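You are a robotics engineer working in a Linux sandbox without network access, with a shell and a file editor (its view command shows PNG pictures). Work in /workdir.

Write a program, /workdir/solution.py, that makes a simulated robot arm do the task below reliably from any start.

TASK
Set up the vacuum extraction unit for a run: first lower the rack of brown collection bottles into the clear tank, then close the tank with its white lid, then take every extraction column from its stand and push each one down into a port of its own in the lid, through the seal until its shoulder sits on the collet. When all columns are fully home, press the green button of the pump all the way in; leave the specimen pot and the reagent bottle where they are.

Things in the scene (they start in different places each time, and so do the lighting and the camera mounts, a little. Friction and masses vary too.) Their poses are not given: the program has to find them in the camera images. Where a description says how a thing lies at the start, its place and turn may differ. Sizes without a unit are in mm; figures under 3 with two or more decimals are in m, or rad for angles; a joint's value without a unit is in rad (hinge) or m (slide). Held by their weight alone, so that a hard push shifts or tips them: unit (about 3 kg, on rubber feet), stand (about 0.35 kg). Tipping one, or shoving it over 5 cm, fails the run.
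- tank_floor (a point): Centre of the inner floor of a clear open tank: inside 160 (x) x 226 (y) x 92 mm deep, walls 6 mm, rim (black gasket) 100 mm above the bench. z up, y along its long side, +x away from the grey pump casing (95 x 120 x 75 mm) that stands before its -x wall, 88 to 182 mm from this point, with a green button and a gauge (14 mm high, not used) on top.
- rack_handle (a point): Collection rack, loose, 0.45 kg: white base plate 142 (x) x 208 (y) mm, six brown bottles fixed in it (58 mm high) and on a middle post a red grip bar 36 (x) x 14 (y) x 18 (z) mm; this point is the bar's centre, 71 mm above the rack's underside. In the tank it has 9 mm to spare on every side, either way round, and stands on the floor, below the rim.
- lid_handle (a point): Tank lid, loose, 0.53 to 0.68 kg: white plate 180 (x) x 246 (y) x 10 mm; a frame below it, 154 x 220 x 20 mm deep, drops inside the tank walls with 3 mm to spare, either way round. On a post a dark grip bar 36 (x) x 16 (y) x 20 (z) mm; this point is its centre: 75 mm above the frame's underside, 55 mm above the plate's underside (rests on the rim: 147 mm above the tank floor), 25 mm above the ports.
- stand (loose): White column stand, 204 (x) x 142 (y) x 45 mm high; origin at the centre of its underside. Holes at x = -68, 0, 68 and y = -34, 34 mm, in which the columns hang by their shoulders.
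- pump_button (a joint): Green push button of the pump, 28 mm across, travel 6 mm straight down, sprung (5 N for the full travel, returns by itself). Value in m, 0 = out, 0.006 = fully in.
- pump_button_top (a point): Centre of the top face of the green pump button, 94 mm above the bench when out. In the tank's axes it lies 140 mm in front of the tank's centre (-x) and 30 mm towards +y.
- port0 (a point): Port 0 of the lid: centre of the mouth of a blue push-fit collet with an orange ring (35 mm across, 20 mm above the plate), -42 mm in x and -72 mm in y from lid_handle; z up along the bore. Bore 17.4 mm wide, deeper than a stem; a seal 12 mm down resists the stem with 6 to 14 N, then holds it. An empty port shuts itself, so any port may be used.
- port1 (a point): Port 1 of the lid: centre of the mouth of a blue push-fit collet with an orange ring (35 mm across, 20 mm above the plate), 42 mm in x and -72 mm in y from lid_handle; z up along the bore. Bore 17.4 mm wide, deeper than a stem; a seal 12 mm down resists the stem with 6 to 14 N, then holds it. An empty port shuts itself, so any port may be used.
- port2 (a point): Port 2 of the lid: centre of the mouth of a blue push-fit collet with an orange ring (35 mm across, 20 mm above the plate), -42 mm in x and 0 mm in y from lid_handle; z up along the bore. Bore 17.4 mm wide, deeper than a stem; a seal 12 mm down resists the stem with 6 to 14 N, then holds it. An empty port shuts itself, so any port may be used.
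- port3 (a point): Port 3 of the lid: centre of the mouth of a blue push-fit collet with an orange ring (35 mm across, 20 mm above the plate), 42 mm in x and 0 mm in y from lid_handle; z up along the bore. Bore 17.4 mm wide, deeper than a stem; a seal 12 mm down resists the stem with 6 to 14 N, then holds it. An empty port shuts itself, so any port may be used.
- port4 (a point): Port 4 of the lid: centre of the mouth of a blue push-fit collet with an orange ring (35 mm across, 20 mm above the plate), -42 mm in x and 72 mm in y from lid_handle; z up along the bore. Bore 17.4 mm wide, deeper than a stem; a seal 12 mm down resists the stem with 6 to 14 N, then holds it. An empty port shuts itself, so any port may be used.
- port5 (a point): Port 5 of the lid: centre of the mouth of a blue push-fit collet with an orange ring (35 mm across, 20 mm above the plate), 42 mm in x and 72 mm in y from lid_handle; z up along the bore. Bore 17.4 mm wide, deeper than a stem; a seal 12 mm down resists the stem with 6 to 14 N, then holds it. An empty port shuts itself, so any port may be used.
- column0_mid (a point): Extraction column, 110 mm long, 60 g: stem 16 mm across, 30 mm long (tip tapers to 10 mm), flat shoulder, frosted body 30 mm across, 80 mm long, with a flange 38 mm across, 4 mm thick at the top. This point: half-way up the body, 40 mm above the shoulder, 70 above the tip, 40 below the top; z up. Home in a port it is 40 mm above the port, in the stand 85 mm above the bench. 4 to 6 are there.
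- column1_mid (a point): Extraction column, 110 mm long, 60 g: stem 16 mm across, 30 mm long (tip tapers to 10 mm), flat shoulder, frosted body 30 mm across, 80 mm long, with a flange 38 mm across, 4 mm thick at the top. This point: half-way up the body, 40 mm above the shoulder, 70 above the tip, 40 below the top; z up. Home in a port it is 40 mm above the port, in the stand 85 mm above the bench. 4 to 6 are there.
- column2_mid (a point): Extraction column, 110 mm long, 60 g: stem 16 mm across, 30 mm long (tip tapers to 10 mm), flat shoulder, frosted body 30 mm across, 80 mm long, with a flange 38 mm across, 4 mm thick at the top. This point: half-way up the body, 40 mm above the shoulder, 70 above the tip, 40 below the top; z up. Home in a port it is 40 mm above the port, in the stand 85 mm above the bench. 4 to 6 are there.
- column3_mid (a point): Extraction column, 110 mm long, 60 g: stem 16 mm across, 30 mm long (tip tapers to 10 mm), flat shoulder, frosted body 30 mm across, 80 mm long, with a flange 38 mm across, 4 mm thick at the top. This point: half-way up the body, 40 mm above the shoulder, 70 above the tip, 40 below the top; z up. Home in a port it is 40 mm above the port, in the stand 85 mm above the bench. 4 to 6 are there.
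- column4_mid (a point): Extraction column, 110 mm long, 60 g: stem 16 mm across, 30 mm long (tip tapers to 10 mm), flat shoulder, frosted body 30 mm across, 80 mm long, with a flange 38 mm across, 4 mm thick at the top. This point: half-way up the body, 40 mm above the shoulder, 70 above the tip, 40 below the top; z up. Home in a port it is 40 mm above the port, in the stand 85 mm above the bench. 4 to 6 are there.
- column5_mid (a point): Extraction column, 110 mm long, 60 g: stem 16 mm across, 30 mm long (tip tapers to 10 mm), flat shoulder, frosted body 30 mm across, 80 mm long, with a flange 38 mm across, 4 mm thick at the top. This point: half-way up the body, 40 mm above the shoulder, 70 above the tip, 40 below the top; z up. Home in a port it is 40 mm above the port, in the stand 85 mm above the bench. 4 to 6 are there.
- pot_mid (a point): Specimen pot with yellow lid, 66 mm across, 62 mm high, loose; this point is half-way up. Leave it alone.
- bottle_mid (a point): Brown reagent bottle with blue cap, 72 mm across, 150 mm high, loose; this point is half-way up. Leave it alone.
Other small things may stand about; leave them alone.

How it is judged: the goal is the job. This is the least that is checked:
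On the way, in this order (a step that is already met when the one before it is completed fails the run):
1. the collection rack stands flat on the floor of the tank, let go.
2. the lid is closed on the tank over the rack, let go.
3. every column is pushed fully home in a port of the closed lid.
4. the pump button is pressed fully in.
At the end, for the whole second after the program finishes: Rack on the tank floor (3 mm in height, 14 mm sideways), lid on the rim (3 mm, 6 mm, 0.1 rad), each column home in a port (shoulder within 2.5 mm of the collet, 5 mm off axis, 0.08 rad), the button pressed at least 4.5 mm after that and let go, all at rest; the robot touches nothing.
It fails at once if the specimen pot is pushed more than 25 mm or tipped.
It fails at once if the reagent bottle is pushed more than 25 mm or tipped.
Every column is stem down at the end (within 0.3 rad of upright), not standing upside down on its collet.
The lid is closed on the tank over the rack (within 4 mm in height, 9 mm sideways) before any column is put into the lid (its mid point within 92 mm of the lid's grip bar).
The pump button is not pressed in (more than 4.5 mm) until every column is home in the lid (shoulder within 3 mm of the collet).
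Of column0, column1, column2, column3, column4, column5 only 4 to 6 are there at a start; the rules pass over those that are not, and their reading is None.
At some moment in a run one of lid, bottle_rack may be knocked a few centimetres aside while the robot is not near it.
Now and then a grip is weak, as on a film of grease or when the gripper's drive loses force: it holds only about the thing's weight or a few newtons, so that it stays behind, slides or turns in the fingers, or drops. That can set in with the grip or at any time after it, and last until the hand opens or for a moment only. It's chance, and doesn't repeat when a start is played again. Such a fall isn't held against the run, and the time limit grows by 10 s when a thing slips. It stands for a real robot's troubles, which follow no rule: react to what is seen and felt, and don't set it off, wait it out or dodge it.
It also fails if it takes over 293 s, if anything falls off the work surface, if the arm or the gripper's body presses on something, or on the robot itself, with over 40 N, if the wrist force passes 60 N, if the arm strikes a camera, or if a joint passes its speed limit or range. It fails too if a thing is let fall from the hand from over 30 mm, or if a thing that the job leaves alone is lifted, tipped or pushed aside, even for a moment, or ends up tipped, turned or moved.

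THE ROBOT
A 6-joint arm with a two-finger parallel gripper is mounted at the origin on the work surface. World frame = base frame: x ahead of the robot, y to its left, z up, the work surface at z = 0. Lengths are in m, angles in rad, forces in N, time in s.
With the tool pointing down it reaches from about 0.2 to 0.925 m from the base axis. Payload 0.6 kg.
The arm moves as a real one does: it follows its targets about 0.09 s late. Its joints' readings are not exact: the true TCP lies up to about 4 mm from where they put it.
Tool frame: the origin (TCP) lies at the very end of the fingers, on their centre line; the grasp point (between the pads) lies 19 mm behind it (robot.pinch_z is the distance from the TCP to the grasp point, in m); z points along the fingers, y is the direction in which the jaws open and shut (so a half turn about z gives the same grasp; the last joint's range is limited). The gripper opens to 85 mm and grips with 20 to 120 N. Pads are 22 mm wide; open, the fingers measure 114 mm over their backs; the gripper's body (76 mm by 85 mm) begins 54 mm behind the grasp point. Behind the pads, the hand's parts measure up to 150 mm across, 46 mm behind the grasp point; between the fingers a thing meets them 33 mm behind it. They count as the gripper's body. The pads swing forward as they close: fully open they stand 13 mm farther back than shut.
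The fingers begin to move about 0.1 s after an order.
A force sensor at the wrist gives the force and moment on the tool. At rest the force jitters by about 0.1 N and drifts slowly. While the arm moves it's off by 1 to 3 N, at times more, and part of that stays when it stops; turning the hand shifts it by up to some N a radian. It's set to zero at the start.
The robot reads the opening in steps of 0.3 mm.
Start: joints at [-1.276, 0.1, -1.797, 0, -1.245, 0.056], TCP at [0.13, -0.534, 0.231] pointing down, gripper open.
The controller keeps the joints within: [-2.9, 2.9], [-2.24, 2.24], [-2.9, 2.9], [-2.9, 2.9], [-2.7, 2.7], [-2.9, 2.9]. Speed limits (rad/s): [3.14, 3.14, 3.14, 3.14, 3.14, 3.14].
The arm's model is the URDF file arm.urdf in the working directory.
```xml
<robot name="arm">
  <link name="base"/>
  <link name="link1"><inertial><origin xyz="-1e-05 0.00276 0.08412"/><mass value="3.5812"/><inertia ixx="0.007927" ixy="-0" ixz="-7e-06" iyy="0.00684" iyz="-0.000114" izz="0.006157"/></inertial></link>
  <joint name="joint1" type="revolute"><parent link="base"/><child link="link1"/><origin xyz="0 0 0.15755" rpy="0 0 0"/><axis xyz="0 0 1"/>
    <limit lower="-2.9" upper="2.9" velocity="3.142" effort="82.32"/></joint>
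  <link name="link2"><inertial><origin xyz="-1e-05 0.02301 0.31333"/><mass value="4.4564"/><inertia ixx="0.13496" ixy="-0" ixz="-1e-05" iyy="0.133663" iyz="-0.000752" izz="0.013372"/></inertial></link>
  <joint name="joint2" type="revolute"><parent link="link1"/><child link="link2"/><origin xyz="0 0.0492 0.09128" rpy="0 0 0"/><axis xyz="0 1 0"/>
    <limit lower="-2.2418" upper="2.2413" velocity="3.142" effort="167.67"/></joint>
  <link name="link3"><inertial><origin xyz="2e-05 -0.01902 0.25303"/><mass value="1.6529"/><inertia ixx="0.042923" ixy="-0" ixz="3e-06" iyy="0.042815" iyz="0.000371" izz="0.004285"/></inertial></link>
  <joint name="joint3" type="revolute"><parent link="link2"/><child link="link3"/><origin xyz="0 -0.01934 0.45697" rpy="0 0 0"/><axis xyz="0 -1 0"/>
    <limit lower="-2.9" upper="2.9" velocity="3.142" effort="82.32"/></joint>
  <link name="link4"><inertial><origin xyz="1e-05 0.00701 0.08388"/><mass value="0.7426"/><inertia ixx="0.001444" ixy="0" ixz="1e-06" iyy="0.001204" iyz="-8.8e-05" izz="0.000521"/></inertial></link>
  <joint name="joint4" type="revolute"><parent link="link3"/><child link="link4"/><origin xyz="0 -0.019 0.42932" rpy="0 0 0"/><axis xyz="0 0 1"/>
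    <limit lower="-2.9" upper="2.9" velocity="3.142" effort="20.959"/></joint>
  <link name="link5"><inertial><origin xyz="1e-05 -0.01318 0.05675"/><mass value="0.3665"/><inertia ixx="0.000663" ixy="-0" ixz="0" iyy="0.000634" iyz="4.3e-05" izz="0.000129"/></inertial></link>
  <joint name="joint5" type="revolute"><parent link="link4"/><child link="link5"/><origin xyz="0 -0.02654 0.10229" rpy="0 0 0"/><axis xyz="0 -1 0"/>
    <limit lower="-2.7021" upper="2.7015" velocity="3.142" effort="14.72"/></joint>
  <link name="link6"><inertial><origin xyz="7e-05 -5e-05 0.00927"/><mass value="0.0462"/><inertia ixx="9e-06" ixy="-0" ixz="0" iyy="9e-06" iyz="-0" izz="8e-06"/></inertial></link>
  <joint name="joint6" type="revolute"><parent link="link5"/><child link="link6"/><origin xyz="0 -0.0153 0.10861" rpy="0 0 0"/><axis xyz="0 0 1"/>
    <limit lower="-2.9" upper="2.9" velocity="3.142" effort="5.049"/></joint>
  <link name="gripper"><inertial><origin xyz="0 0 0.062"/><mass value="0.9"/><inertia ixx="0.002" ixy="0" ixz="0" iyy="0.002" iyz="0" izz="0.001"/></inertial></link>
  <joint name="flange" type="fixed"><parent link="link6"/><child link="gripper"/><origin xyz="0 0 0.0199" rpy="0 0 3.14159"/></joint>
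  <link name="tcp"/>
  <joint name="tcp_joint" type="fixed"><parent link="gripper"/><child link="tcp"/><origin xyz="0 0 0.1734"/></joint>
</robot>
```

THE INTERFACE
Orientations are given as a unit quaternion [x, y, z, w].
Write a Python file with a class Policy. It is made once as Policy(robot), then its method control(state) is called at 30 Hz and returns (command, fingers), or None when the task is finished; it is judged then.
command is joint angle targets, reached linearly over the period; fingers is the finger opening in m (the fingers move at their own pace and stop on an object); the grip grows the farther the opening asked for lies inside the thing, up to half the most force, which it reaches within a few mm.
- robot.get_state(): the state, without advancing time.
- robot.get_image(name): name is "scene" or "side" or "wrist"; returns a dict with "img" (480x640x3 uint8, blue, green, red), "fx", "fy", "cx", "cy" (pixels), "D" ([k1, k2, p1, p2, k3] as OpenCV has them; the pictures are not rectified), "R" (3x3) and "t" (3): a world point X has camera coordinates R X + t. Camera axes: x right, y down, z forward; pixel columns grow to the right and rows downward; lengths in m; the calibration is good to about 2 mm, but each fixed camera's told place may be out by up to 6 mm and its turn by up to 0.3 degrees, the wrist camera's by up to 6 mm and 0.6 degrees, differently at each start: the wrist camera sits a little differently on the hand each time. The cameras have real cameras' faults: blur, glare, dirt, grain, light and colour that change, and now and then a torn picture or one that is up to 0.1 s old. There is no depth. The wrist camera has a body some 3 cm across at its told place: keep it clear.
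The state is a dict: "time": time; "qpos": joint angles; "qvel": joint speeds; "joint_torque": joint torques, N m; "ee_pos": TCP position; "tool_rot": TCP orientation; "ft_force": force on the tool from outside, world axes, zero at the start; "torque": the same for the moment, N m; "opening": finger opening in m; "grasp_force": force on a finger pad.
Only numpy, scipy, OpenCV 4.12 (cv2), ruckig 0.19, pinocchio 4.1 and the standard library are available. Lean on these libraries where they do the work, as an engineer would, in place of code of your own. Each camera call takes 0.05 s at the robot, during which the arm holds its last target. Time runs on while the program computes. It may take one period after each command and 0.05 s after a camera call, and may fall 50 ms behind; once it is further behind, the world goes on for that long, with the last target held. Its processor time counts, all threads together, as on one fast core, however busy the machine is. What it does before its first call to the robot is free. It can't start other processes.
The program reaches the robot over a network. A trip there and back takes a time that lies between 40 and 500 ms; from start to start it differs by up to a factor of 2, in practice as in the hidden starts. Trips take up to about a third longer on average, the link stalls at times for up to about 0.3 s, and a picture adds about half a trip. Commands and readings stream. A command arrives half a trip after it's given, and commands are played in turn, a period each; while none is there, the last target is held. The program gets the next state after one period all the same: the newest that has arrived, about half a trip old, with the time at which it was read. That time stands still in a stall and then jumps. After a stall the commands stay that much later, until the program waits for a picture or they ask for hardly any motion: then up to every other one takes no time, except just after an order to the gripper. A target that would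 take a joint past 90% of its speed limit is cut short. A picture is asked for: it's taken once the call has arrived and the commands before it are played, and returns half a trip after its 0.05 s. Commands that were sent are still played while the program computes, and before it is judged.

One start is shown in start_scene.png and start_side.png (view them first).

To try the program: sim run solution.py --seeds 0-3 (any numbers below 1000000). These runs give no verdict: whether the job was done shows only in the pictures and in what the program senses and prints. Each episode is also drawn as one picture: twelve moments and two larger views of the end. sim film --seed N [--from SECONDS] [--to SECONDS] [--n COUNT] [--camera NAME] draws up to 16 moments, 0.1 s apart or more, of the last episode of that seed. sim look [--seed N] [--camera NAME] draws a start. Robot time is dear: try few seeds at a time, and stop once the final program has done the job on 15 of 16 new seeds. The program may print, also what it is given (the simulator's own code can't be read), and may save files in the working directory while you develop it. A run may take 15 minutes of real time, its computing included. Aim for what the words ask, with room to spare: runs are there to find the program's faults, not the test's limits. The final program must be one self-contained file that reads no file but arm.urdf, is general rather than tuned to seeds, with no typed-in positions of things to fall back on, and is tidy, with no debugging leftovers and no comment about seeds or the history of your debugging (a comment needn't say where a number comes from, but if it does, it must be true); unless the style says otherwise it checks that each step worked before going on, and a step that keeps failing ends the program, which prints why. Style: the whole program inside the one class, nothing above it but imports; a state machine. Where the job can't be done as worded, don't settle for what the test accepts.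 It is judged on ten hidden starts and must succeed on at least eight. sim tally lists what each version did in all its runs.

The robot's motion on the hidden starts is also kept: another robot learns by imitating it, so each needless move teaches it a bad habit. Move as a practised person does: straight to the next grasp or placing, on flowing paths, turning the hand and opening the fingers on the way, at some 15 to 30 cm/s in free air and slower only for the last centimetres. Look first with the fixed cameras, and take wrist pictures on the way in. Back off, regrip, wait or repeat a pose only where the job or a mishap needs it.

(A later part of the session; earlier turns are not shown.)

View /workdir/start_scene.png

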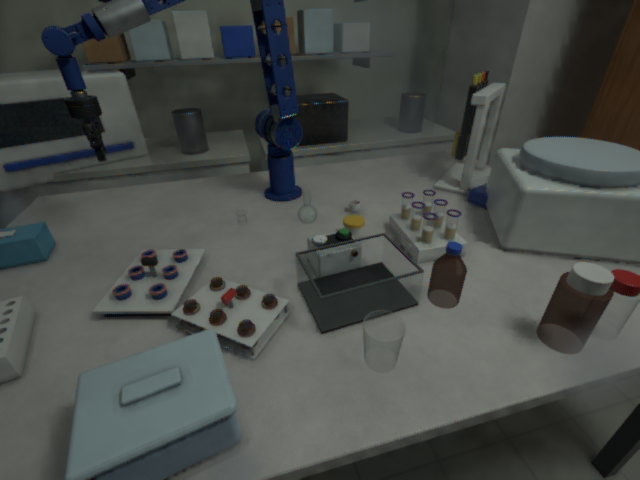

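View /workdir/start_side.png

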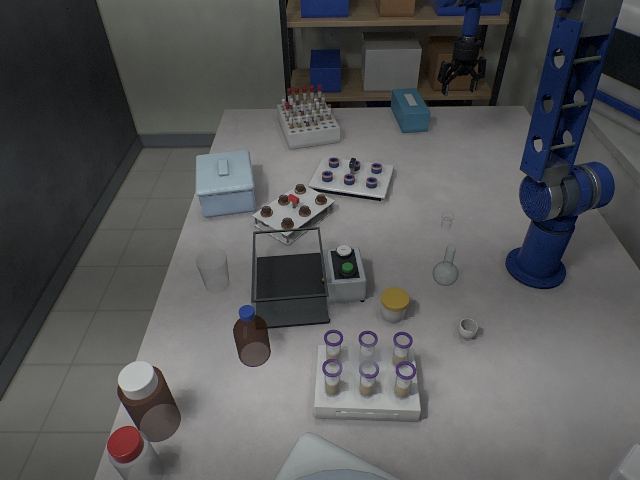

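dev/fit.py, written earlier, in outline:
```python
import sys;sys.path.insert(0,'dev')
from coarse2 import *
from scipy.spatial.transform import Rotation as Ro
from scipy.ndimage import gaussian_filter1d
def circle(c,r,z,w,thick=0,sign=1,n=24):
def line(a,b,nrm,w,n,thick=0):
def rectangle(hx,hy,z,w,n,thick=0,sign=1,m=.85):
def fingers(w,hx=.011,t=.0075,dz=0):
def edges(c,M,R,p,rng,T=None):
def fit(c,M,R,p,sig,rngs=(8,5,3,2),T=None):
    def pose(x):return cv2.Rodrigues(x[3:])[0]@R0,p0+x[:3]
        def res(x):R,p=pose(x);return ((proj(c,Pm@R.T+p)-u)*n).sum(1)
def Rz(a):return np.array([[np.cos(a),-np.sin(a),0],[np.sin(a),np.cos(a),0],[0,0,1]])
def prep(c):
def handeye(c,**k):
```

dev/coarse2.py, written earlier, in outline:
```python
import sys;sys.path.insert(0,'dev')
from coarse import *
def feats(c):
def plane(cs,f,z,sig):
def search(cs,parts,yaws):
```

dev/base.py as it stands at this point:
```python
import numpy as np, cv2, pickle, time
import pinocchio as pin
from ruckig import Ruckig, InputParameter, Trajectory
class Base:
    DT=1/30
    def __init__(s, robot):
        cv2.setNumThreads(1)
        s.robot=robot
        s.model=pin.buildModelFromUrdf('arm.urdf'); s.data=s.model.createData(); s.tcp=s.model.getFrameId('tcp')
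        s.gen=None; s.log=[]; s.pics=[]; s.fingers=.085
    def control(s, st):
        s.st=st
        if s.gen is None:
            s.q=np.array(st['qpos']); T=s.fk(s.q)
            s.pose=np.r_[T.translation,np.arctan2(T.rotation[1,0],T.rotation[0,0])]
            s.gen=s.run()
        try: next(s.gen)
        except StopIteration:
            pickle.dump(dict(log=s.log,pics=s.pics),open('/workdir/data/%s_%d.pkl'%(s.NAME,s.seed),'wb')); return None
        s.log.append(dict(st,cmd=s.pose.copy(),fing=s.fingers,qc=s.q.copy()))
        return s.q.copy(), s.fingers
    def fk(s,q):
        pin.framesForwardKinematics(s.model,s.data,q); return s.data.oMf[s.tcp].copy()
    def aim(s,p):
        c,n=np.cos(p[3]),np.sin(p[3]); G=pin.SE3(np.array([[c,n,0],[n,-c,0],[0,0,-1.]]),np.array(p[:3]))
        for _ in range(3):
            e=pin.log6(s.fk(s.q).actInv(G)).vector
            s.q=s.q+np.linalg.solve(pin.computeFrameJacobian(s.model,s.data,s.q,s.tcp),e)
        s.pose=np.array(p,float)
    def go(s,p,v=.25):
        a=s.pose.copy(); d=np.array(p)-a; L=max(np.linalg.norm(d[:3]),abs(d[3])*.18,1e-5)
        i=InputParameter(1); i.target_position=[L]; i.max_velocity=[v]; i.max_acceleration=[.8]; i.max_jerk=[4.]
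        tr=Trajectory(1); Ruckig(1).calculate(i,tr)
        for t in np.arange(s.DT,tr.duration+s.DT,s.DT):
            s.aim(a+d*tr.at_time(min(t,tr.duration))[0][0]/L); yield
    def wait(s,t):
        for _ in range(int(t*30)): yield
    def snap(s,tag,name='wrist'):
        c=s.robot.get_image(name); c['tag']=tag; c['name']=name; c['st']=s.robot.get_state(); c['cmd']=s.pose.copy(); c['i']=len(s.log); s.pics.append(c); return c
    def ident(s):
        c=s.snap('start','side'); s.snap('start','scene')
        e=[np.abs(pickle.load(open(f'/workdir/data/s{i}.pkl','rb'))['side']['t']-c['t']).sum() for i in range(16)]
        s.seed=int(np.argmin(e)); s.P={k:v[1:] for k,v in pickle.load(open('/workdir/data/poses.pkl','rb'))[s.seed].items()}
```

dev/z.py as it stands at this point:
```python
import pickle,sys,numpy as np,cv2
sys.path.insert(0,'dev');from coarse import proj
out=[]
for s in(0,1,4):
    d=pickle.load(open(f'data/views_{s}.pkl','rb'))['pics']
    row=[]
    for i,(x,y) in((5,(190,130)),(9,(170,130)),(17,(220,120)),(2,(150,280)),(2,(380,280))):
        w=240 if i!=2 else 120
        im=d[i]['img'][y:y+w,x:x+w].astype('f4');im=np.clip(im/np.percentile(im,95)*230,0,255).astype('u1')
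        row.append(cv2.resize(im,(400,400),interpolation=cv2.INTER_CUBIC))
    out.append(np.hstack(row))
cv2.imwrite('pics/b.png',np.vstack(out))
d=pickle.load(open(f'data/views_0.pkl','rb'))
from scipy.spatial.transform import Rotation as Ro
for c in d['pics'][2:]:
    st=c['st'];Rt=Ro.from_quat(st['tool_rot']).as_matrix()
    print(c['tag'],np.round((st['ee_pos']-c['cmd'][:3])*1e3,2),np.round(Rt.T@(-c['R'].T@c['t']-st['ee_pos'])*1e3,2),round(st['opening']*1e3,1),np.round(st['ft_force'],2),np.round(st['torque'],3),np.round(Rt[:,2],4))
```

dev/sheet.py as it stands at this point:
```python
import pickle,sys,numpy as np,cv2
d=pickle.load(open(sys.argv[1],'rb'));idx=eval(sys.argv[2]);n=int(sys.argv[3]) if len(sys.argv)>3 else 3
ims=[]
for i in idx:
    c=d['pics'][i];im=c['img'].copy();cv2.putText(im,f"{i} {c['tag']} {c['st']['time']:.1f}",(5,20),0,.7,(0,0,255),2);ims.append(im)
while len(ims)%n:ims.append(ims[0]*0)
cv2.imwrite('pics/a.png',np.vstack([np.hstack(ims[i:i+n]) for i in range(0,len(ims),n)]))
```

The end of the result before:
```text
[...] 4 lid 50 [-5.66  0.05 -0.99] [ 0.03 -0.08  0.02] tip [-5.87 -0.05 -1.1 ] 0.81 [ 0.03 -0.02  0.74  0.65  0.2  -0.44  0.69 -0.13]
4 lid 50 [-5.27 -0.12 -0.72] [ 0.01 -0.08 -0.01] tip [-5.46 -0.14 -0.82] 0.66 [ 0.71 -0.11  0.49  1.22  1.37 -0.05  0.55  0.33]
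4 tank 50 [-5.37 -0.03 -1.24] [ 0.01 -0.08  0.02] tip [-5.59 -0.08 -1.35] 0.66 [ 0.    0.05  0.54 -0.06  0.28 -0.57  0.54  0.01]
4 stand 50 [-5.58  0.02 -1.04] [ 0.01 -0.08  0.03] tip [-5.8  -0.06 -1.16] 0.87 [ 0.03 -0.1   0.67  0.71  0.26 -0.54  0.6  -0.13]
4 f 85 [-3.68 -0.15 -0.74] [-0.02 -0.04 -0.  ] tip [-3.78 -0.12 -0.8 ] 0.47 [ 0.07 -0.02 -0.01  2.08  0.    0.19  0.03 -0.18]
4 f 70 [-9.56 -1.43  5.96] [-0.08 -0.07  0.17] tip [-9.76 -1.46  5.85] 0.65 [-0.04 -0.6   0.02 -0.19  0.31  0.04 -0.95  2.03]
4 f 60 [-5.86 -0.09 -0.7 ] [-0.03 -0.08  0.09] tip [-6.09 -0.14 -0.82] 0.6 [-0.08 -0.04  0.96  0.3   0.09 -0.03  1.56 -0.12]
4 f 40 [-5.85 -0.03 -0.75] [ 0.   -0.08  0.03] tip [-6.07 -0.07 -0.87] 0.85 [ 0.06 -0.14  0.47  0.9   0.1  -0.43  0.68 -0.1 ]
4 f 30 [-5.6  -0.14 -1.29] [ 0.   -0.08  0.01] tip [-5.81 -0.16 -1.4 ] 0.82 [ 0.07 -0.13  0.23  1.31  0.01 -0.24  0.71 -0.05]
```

```bash
cd /workdir; cat > dev/ba.py <<'E'
import sys;sys.path.insert(0,'dev')
from fit import *
import coarse2
from scipy.optimize import least_squares
np.set_printoptions(precision=2,suppress=True,linewidth=200)
def models():
  return dict(lid=[np.vstack([circle(c,.0138,.05,ORANGE) for c in SIX]),np.vstack([circle(c,.0092,.05,(1,0,0)) for c in SIX])],
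  rack=[np.vstack([circle(c,.017,.042,DARK) for c in SIX]),np.vstack([circle(c,.0105,.058,(-2,0,2)) for c in SIX]),rectangle(.018,.007,.079,RED,5,.016,m=.6)],
  stand=[np.vstack([circle(c,.019,.125,PURPLE,.004) for c in HOLES]),np.vstack([circle(c,.014,.125,PURPLE,.004,-1) for c in HOLES])],
  tank=[rectangle(.086,.119,.1,DARK,16,.003),rectangle(.08,.113,.1,DARK,16,.003,-1),circle((-.14,.03),.014,.094,GREEN,.006)])
if __name__=='__main__':
 PP=pickle.load(open('data/poses.pkl','rb'));out=[]
 for s in(0,1,4):
    d=pickle.load(open(f'data/views_{s}.pkl','rb'))['pics'];prep(d[2]);hR,hp,*_=handeye(d[2]);obs=[]
    for c in d[3:19]:
        k=c['tag']
        if k=='stand' and s==4:continue
        prep(c);cc=correct(c,hR,hp);Ms=models()[k];M=np.vstack(Ms);_,x,y,a=PP[s][k]
        best=None
        for dx in(-.006,0,.006):
          for dy in(-.006,0,.006):
           for da in((0,.07,-.07) if k=='stand' else (0,)):
            r=fit(cc,M,Rz(a+da),np.array([x+dx,y+dy,0]),[.01,.01,.004,.005,.005,.05],(10,6,4,3,2));sc=(r[4]&(abs(r[3])<1)).mean()
            if best is None or sc>best[0]:best=sc,r
        sc,(R,p,xx,e,ok,u)=best
        cut=np.cumsum([len(m) for m in Ms])[:-1]
        print(s,k,p*1e3,np.degrees(Ro.from_matrix(R).as_rotvec()),round(sc,2),np.array([np.median(z[o]) if o.any() else 9 for z,o in zip(np.split(e,cut),np.split(ok,cut))]))
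        Pm,u,n,ok=edges(cc,M,R,p,2);obs.append(dict(k=k,c={a:b for a,b in c.items() if a not in('img','n')},Pm=Pm,u=u,n=n,ok=ok,R=R,p=p,M=M,part=np.repeat(np.arange(len(Ms)),[len(m) for m in Ms])))
        if s==1 and len(obs)%4 in(0,2):
            im=cv2.resize(c['img'],None,fx=2,fy=2,interpolation=cv2.INTER_CUBIC)
            for v,o in zip(proj(cc,Pm@R.T+p),ok&(abs(e)<1)):cv2.circle(im,tuple(np.rint(v*2+.5).astype(int)),1,(0,255,0) if o else(0,0,255),-1)
            out.append(im[150:750,330:990])
    pickle.dump((obs,hR,hp),open(f'data/obs{s}.pkl','wb'))
 out.append(out[0]*0);cv2.imwrite('pics/a.png',np.vstack([np.hstack(out[i:i+3]) for i in(0,3,6)]))
E
python3 dev/ba.py
```

View /workdir/pics/a.png

```text
0 rack [ 385.38 -344.     -2.18] [ 0.06 -0.06 66.74] 0.69 [-0.98  0.03  0.41]
0 rack [ 385.27 -344.22   -3.9 ] [ 0.13 -0.14 66.75] 0.54 [-0.55  0.24  0.45]
0 rack [ 385.28 -344.45   -4.19] [ 0.13 -0.14 66.9 ] 0.35 [-0.43  0.33  0.31]
0 rack [ 387.12 -345.81   -2.63] [-0.13 -0.12 66.7 ] 0.55 [-0.9   0.06  0.74]
0 lid [ 617.1  -323.65   -0.52] [-0.04  0.01  0.14] 0.94 [-0.65  0.48]
0 lid [ 616.94 -324.18   -1.14] [-0.07  0.04  0.3 ] 0.65 [-1.04  0.52]
0 lid [ 616.97 -324.54   -1.05] [-0.07  0.01  0.21] 0.41 [-1.36  0.64]
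0 lid [ 616.84 -326.34   -0.28] [-0.02  0.   -0.13] 0.57 [-0.98  0.47]
0 tank [653.64 -50.08  -2.18] [ 0.06  0.05 -4.03] 0.73 [-0.15 -0.26 -0.37]
0 tank [653.68 -50.47  -2.01] [ 0.1   0.06 -4.07] 0.68 [-0.19 -0.38  0.75]
0 tank [653.91 -50.69  -1.98] [ 0.01 -0.08 -4.16] 0.51 [-0.23 -0.64  9.  ]
0 tank [652.04 -50.18  -1.99] [ 0.14  0.15 -4.06] 0.82 [-0.15 -0.41  0.46]
0 stand [457.12 253.55  -1.26] [0.03 0.07 8.18] 0.81 [ 0.5  -0.23]
0 stand [457.33 253.28  -1.1 ] [0.03 0.05 8.14] 0.72 [ 0.59 -0.23]
0 stand [457.56 253.2   -1.11] [0.1  0.06 8.18] 0.6 [ 0.69 -0.34]
0 stand [458.26 252.56  -0.71] [-0.    0.08  8.17] 0.73 [ 0.53 -0.21]
1 rack [ 631.64 -320.37   -2.27] [ -0.05  -0.03 -70.79] 0.72 [-0.97 -0.01  0.26]
1 rack [ 630.64 -321.03   -2.93] [ -0.07  -0.01 -70.85] 0.47 [-1.09 -0.02  0.76]
1 rack [ 630.   -321.64   -3.48] [ -0.19  -0.04 -70.88] 0.38 [-0.88  0.05  0.43]
1 rack [ 630.36 -318.09   -2.52] [  0.07  -0.05 -70.89] 0.52 [-0.93 -0.    0.84]
1 lid [ 399.72 -268.69    0.3 ] [-0.04  0.02 -0.18] 0.87 [-0.57  0.53]
1 lid [ 399.46 -269.64    0.01] [-0.05  0.06 -0.12] 0.64 [-0.9   0.65]
1 lid [ 399.65 -270.51   -0.49] [-0.02  0.03  0.03] 0.47 [-1.15  0.6 ]
1 lid [ 399.52 -272.04   -1.24] [ 0.03 -0.   -0.18] 0.6 [-1.04  0.39]
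1 tank [666.64 -29.99  -2.86] [0.14 0.03 4.39] 0.8 [ 0.01 -0.07  0.28]
1 tank [666.6  -30.73  -2.53] [0.13 0.05 4.32] 0.7 [-0.02 -0.07  0.32]
1 tank [666.7  -31.2   -2.55] [0.04 0.01 4.31] 0.5 [-0.09 -0.07  9.  ]
1 tank [667.14 -33.1   -2.6 ] [0.14 0.11 4.26] 0.72 [ 0.13  0.07 -0.17]
1 stand [479.63 220.77  -1.93] [ 0.12  0.1  14.66] 0.96 [ 0.49 -0.22]
1 stand [480.05 220.4   -1.72] [ 0.17  0.12 14.65] 0.85 [ 0.56 -0.2 ]
1 stand [480.29 220.01  -1.72] [ 0.22  0.26 14.63] 0.67 [ 0.64 -0.23]
1 stand [481.96 219.71  -0.97] [ 0.1  -0.02 14.53] 0.85 [ 0.81 -0.14]
4 rack [ 383.03 -294.01   -1.62] [ 0.08 -0.13 39.56] 0.69 [-0.67  0.1   0.5 ]
4 rack [ 382.03 -294.08   -2.83] [ 0.08 -0.15 39.53] 0.53 [-0.57  0.37  0.62]
4 rack [ 381.82 -294.33   -3.22] [ 0.08 -0.08 39.28] 0.38 [-0.55  0.53  0.44]
4 rack [ 381.4  -296.58   -2.31] [-0.18 -0.1  39.47] 0.51 [-0.73  0.11  0.81]
4 lid [ 633.41 -335.21   -0.49] [ 0.02 -0.   -5.29] 0.97 [-0.63  0.38]
4 lid [ 632.9  -334.88   -1.07] [ 0.04  0.02 -5.31] 0.7 [-1.09  0.47]
4 lid [ 632.61 -334.76   -1.74] [ 0.   -0.05 -5.5 ] 0.52 [-1.48  0.51]
4 lid [ 632.39 -332.66   -0.95] [-0.05  0.02 -5.42] 0.6 [-1.07  0.52]
4 tank [624.3   14.67  -0.97] [0.01 0.05 0.34] 0.81 [-0.08 -0.22  0.24]
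4 tank [624.38  14.75  -1.06] [-0.06 -0.09  0.28] 0.68 [-0.3  -0.21  0.65]
4 tank [624.21  14.91  -0.99] [-0.01 -0.09  0.28] 0.53 [-0.4  -0.34  9.  ]
4 tank [622.23  14.07  -0.67] [0.02 0.05 0.35] 0.78 [-0.18 -0.31 -0.93]
```

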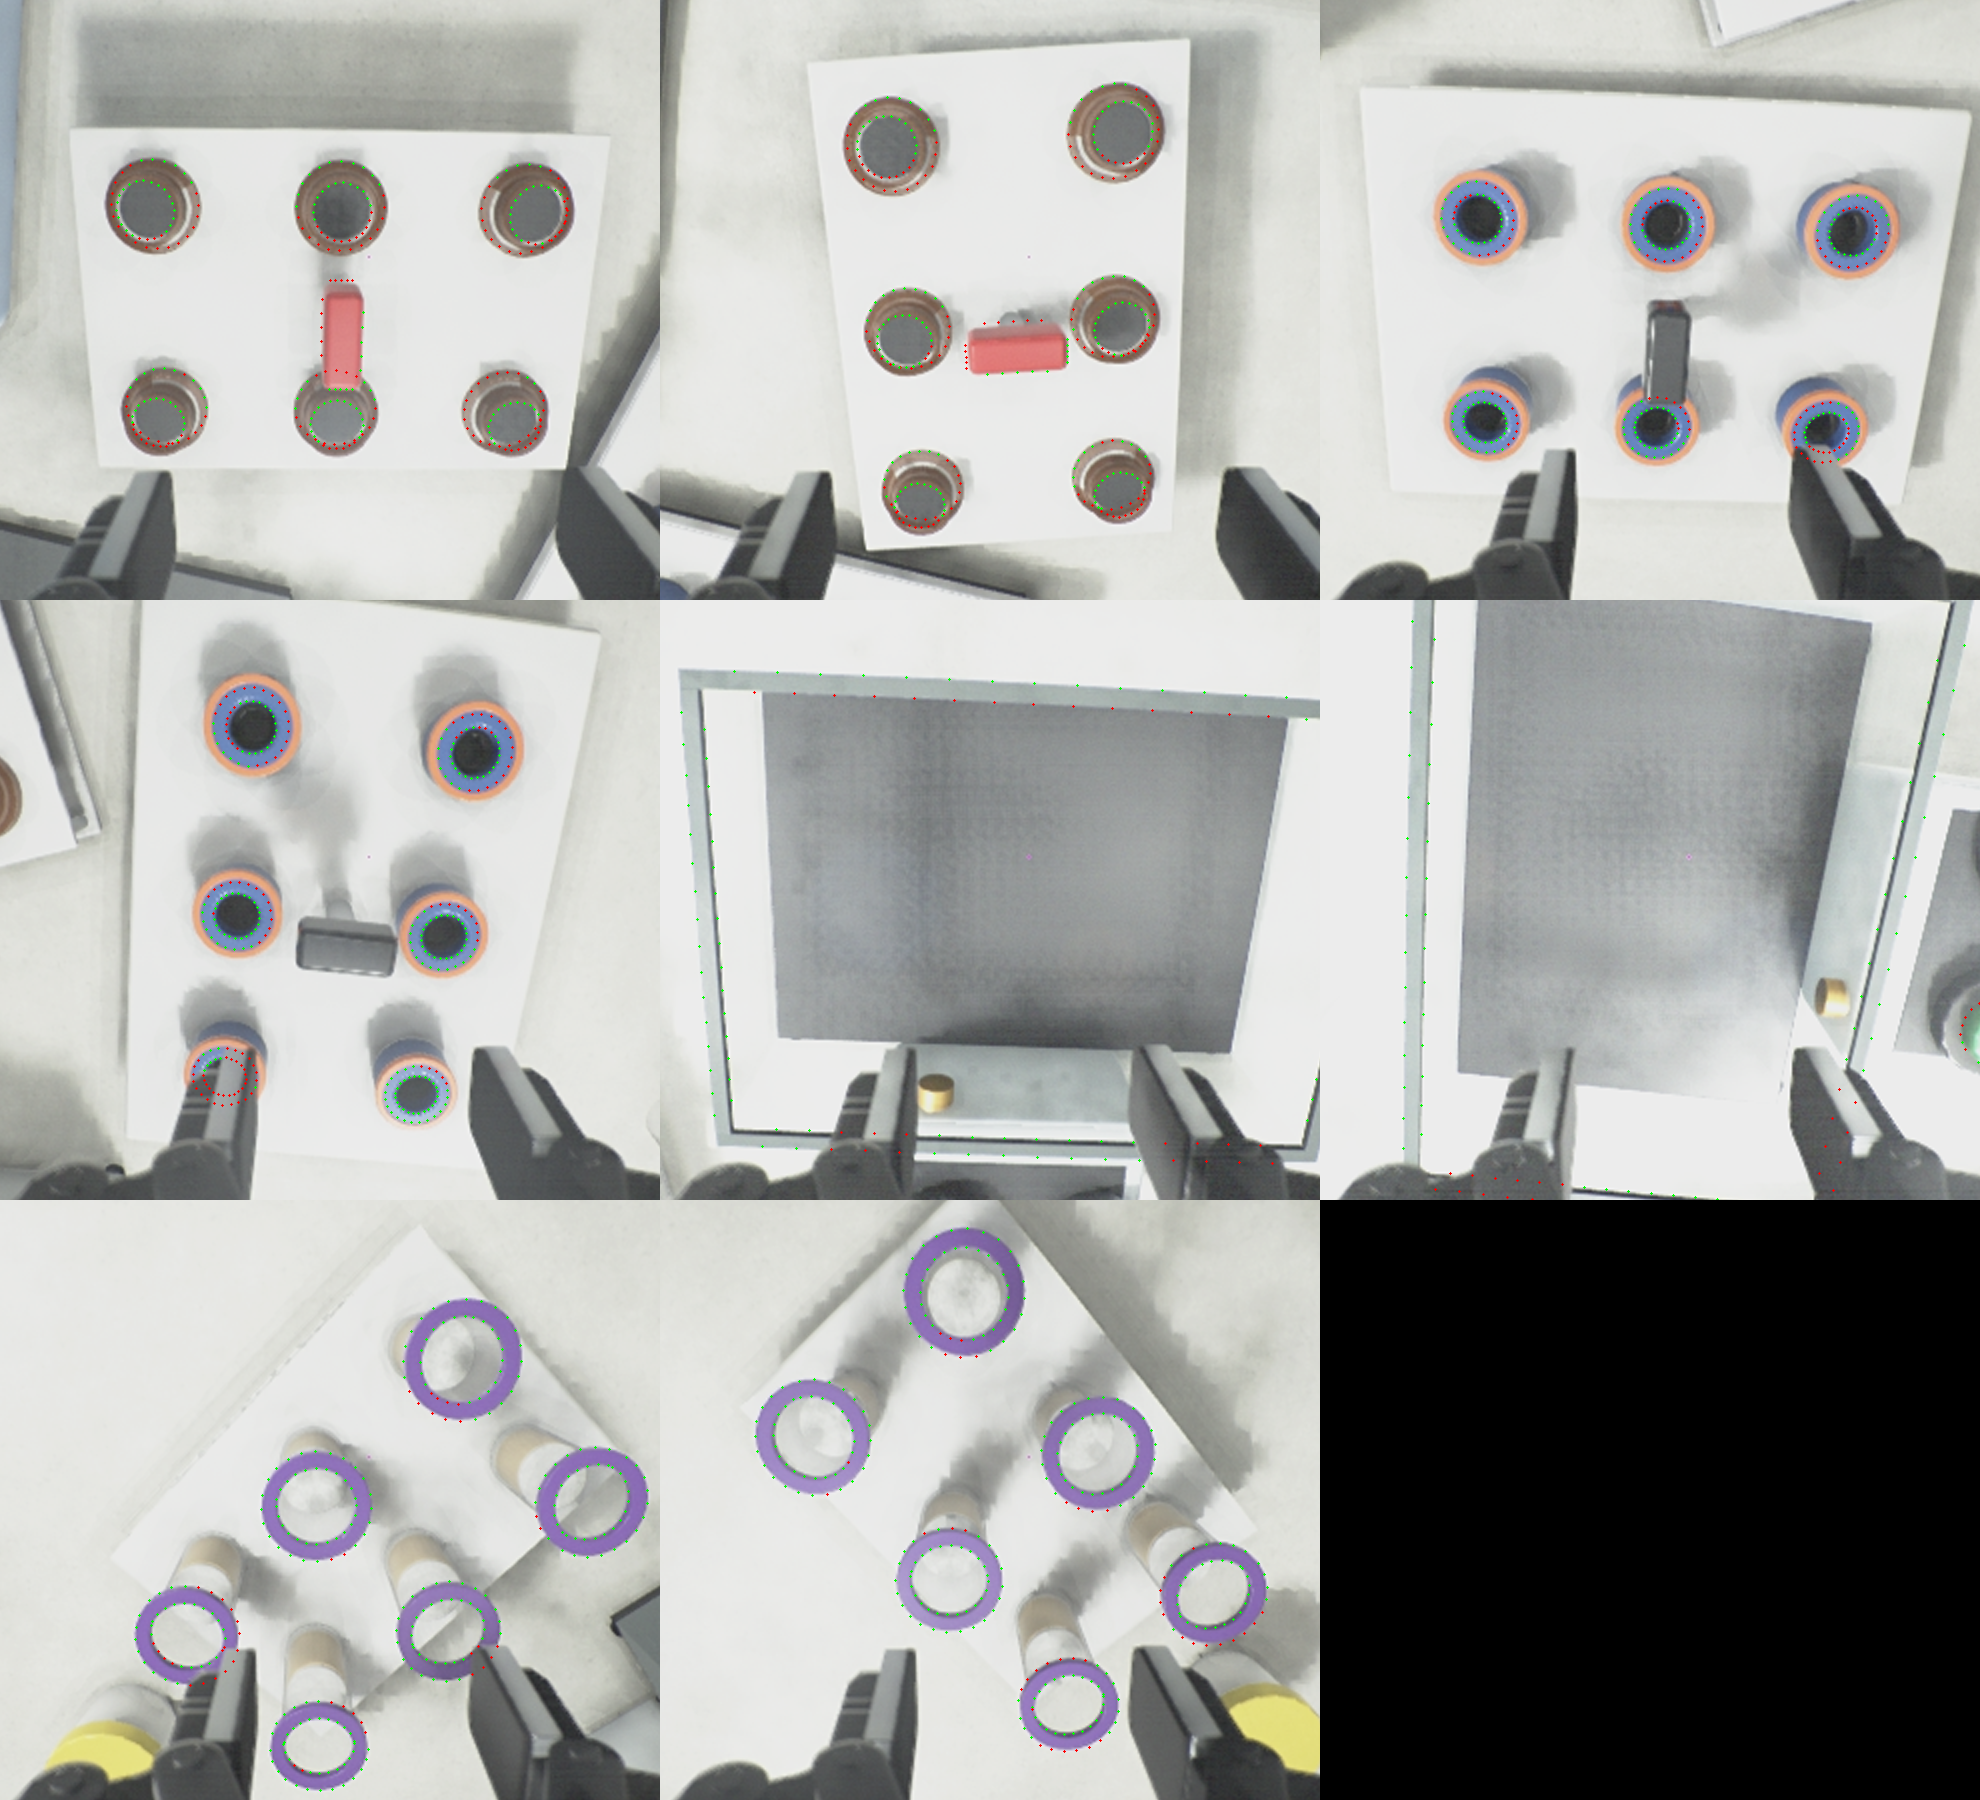

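```bash
cd /workdir; cat > dev/ba2.py <<'E'
import sys;sys.path.insert(0,'dev')
from ba import *
PP=pickle.load(open('data/poses.pkl','rb'))
seeds=(0,1,4);kinds=['rack','lid','tank','stand']
OB={s:pickle.load(open(f'data/obs{s}.pkl','rb')) for s in seeds};IM={s:pickle.load(open(f'data/views_{s}.pkl','rb'))['pics'] for s in seeds}
FI={}
for s in seeds:
    FI[s]=[IM[s][i] for i in(2,3,15,16,19,20,21,22)]
    for c in IM[s][2:]:prep(c)
    ims=[c for c in IM[s][3:19] if not(s==4 and c['tag']=='stand')]
    for o,c in zip(OB[s][0],ims):o['c']=c
names={};x0=[];sg=[]
def add(n,v,s):
    v=np.atleast_1d(v);names[n]=slice(len(x0),len(x0)+len(v));x0.extend(v);sg.extend(np.broadcast_to(s,v.shape))
for s in seeds:
    add((s,'he'),np.r_[OB[s][2],0,0,0],[.01]*3+[.01]*3)
    for k in kinds:
        o=[o for o in OB[s][0] if o['k']==k]
        if o:add((s,k),np.r_[o[0]['p'][:2],0,Ro.from_matrix(o[0]['R']).as_rotvec()],[1,1,.002,.002,.002,1])
for k,ms in models().items():
    for i in range(len(ms)):add((k,i),[0,0,0],[.003,.006 if (k,i) in(('rack',0),('rack',1),('lid',0)) else 1e-5,.003])
add('f',[0,0,0,0,0,0],.004);add('sp',[0,0],.003);add('K',[0,0,0,0],[2,2,2,2])
x0=np.array(x0);sg=np.array(sg)
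def mod(x,o):
    M=o['M'].copy();D=np.array([x[names[o['k'],i]] for i in range(o['part'].max()+1)])[o['part']]
    M[:,:3]+=M[:,3:6]*D[:,:1];M[:,2]+=D[:,1];M[:,6]+=D[:,2]*(M[:,6]>0)
    if o['k']=='rack':
        b=o['part']<2;M[b,:2]+=np.tile(np.repeat(np.sign(SIX),24,0),(2,1))*x[names['sp']]
    return M
def fmod(x,c):
    f=x[names['f']];M,T=fingers(c['st']['opening']+f[0],.011+f[1],.0075+f[2],f[3]);M[:,:3]-=PC
    B=np.tile(np.repeat([0,1,0,0],[6,10,10,5]),2)>0;M[B,2]+=f[4]
    A=np.tile(np.repeat([1,0,0,0],[6,10,10,5]),2)>0;M[A,2]+=f[5];return M,T
def ps(v,he=False):return (cv2.Rodrigues(v[3:])[0],v[:3])
def K(c,x):k=x[names['K']];return dict(c,fx=c['fx']+k[0],fy=c['fy']+k[1],cx=c['cx']+k[2],cy=c['cy']+k[3])
def res(x,meas=False):
    r=[]
    for s in seeds:
        hR,hp=ps(x[names[s,'he']])
        for o in OB[s][0]:
            cc=correct(K(o['c'],x),hR,hp);R,p=ps(x[names[s,o['k']]]);M=mod(x,o)
            if meas==1:
                Pm,o['u'],o['n'],o['ok']=edges(cc,M,o['R'] if it==0 else R,o['p'] if it==0 else p,3);o['face']=Pm[:,2]!=M[:,2]
                if it==0:continue
            Pm=M[:,:3]-np.outer(o['face']*M[:,6],[0,0,1]);o['e']=((proj(cc,Pm@R.T+p)-o['u'])*o['n']).sum(1)*o['ok'];r.append(o['e'])
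        for c in FI[s]:
            M,T=fmod(x,c);cc=dict(K(c,x),R=RC.T,t=np.zeros(3))
            if meas==1:_,c['u'],c['nn'],c['ok']=edges(cc,M,hR,hp,3,T)
            c['e']=((proj(cc,M[:,:3]@hR.T+hp)-c['u'])*c['nn']).sum(1)*c['ok'];r.append(c['e'])
    return np.concatenate(r+[(x-x0)/sg*2])
x=x0.copy();it=1
for s in seeds:
    for o in OB[s][0]:o['face']=o['Pm'][:,2]!=o['M'][:,2]
    for c in FI[s]:
        M,T=fmod(x,c);_,c['u'],c['nn'],c['ok']=edges(dict(c,R=RC.T,t=np.zeros(3)),M,OB[s][1],OB[s][2],3,T)
for it in range(1,4):
    x=least_squares(res,x,loss='cauchy',f_scale=.7,x_scale=np.minimum(sg,.003)+(sg==2),max_nfev=12).x;res(x,1)
for n,sl in names.items():print(n,x[sl]*(1 if n=='K' else 1e3))
for s in seeds:
    print(s,np.array([np.median(abs(o['e'][o['ok']])) for o in OB[s][0]]))
    for c in FI[s]:print(round(c['st']['opening']*1e3),np.array([np.median(z) for z in np.split(c['e'],[6,16,26,31,37,47,57])]))
pickle.dump({n:x[sl] for n,sl in names.items()},open('data/ba.pkl','wb'))
out=[]
for s in seeds:
  row=[]
  for c in FI[s][0],FI[s][6]:
    hR,hp=ps(x[names[s,'he']]);M,T=fmod(x,c);im=cv2.resize(c['img'],None,fx=4,fy=4,interpolation=cv2.INTER_CUBIC)
    for v in proj(dict(K(c,x),R=RC.T,t=np.zeros(3)),M[:,:3]@hR.T+hp):cv2.circle(im,tuple(np.rint(v*4+1.5).astype(int)),1,(0,255,0),-1)
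    row.append(im[1150:1600,800:2000])
  out.append(np.hstack(row))
cv2.imwrite('pics/a.png',np.vstack(out))
E
time python3 dev/ba2.py
```

View /workdir/pics/a.png

```text
(0, 'he') [-2.49 -4.67 -1.58  2.17 -0.7  -4.35]
(0, 'rack') [ 385.69 -346.21   -0.31   -7.52   -0.99 1160.98]
(0, 'lid') [ 615.83 -324.79   -0.15    2.65    0.23   -4.32]
(0, 'tank') [652.64 -51.15   0.39   1.45   2.78 -75.5 ]
(0, 'stand') [457.02 252.47   0.9    0.98   5.11 138.29]
(1, 'he') [-3.25  2.17 -2.75  8.6  -0.68 -4.2 ]
(1, 'rack') [  628.94  -320.06    -1.14    -0.61    -0.52 -1237.31]
(1, 'lid') [ 397.88 -271.25    0.07   -0.24   -0.15   -6.47]
(1, 'tank') [665.76 -32.22  -0.06   2.44   0.91  74.7 ]
(1, 'stand') [480.51 219.31   0.08   2.77   1.19 253.22]
(4, 'he') [-4.95 -0.29 -0.12 -5.18  2.03  1.35]
(4, 'rack') [ 380.47 -294.84   -0.32    0.99   -1.83  695.59]
(4, 'lid') [ 631.54 -334.26   -0.28    2.31   -0.2   -88.05]
(4, 'tank') [622.67  15.53   0.4    1.29   3.29   9.34]
('lid', 0) [ 0.9   0.33 -0.  ]
('lid', 1) [-0.41 -0.    0.  ]
('rack', 0) [1.34 2.46 0.  ]
('rack', 1) [ 0.17 -0.12 -0.  ]
('rack', 2) [-0.61 -0.   -1.75]
('stand', 0) [-0.28  0.   -1.81]
('stand', 1) [ 0.43 -0.   -1.85]
('tank', 0) [-0.18 -0.    0.  ]
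('tank', 1) [ 0.15 -0.    0.73]
('tank', 2) [ 0.1   0.   -1.03]
f [ 0.22 -0.01 -0.82 -0.36  0.19 -3.25]
sp [-0.08 -0.11]
K [-0.46 -0.28 -0.87 -0.24]
0 [0.34 0.4  0.57 0.36 0.13 0.11 0.17 0.1  0.21 0.14 0.13 0.14 0.13 0.13 0.28 0.13]
86 [-0.11 -0.08  0.03 -0.08 -0.17 -0.16 -0.27 -0.24]
85 [ 0.04  0.3   0.24 -0.41 -0.23  0.29  0.05 -0.59]
50 [ 0.21 -0.09 -0.13 -0.02 -0.15 -0.12 -0.23  0.  ]
50 [ 0.26 -0.06 -0.12  0.1  -0.05 -0.07 -0.23 -0.22]
85 [ 0.06  0.2   0.23 -0.4  -0.16  0.16 -0.03 -0.41]
70 [ 0.05 -0.12 -0.1  -0.02 -0.07 -0.15 -0.26 -0.21]
60 [ 0.17  0.07  0.03 -0.18 -0.12  0.06 -0.08 -0.42]
40 [ 0.   -0.36 -0.34  0.   -0.15 -0.33 -0.43 -0.03]
1 [0.39 0.42 0.54 0.41 0.18 0.13 0.19 0.12 0.14 0.2  0.19 0.32 0.13 0.14 0.25 0.16]
86 [-0.15 -0.09  0.03  0.15 -0.36 -0.35 -0.19  0.06]
85 [ 0.   -0.02  0.59  0.    0.    0.05  0.34  0.  ]
50 [ 0.19  0.04  0.14  0.26 -0.17 -0.14 -0.12  0.02]
50 [ 0.21  0.09  0.18 -1.6   0.   -0.16 -0.09 -0.04]
85 [ 0.11  0.47  0.6   0.02 -0.24  0.07  0.19  0.07]
70 [ 0.22  0.13  0.24  0.33  0.03 -0.43 -0.02  0.07]
60 [ 0.43  0.42  0.54  0.38 -0.18  0.09  0.23 -0.11]
40 [ 0.25 -0.12 -0.09  0.49 -0.14 -0.43 -0.29  0.14]
4 [0.3  0.37 0.51 0.34 0.16 0.11 0.15 0.15 0.15 0.1  0.14 0.14]
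86 [-0.21 -0.15 -0.07 -0.25 -0.14 -0.19 -0.14 -0.11]
85 [ 0.02  0.29  0.32 -0.43 -0.11  0.19 -0.13 -0.31]
50 [ 0.07 -0.13 -0.1   0.1  -0.11 -0.12 -0.33 -0.26]
50 [ 0.1  -0.11 -0.05  0.05 -0.12 -0.1  -0.31 -0.19]
85 [ 0.03  0.26  0.27 -0.39  0.    0.    1.09  0.  ]
70 [ 0.01 -0.03  0.01 -0.05  0.    0.    0.98  0.  ]
60 [ 0.03  0.11  0.16 -0.21 -0.11  0.06  0.06  0.  ]
40 [ 0.36 -0.29 -0.21  0.02  0.03 -0.29 -0.34 -0.08]

real	0m34.689s
user	0m51.390s
sys	0m0.400s
```

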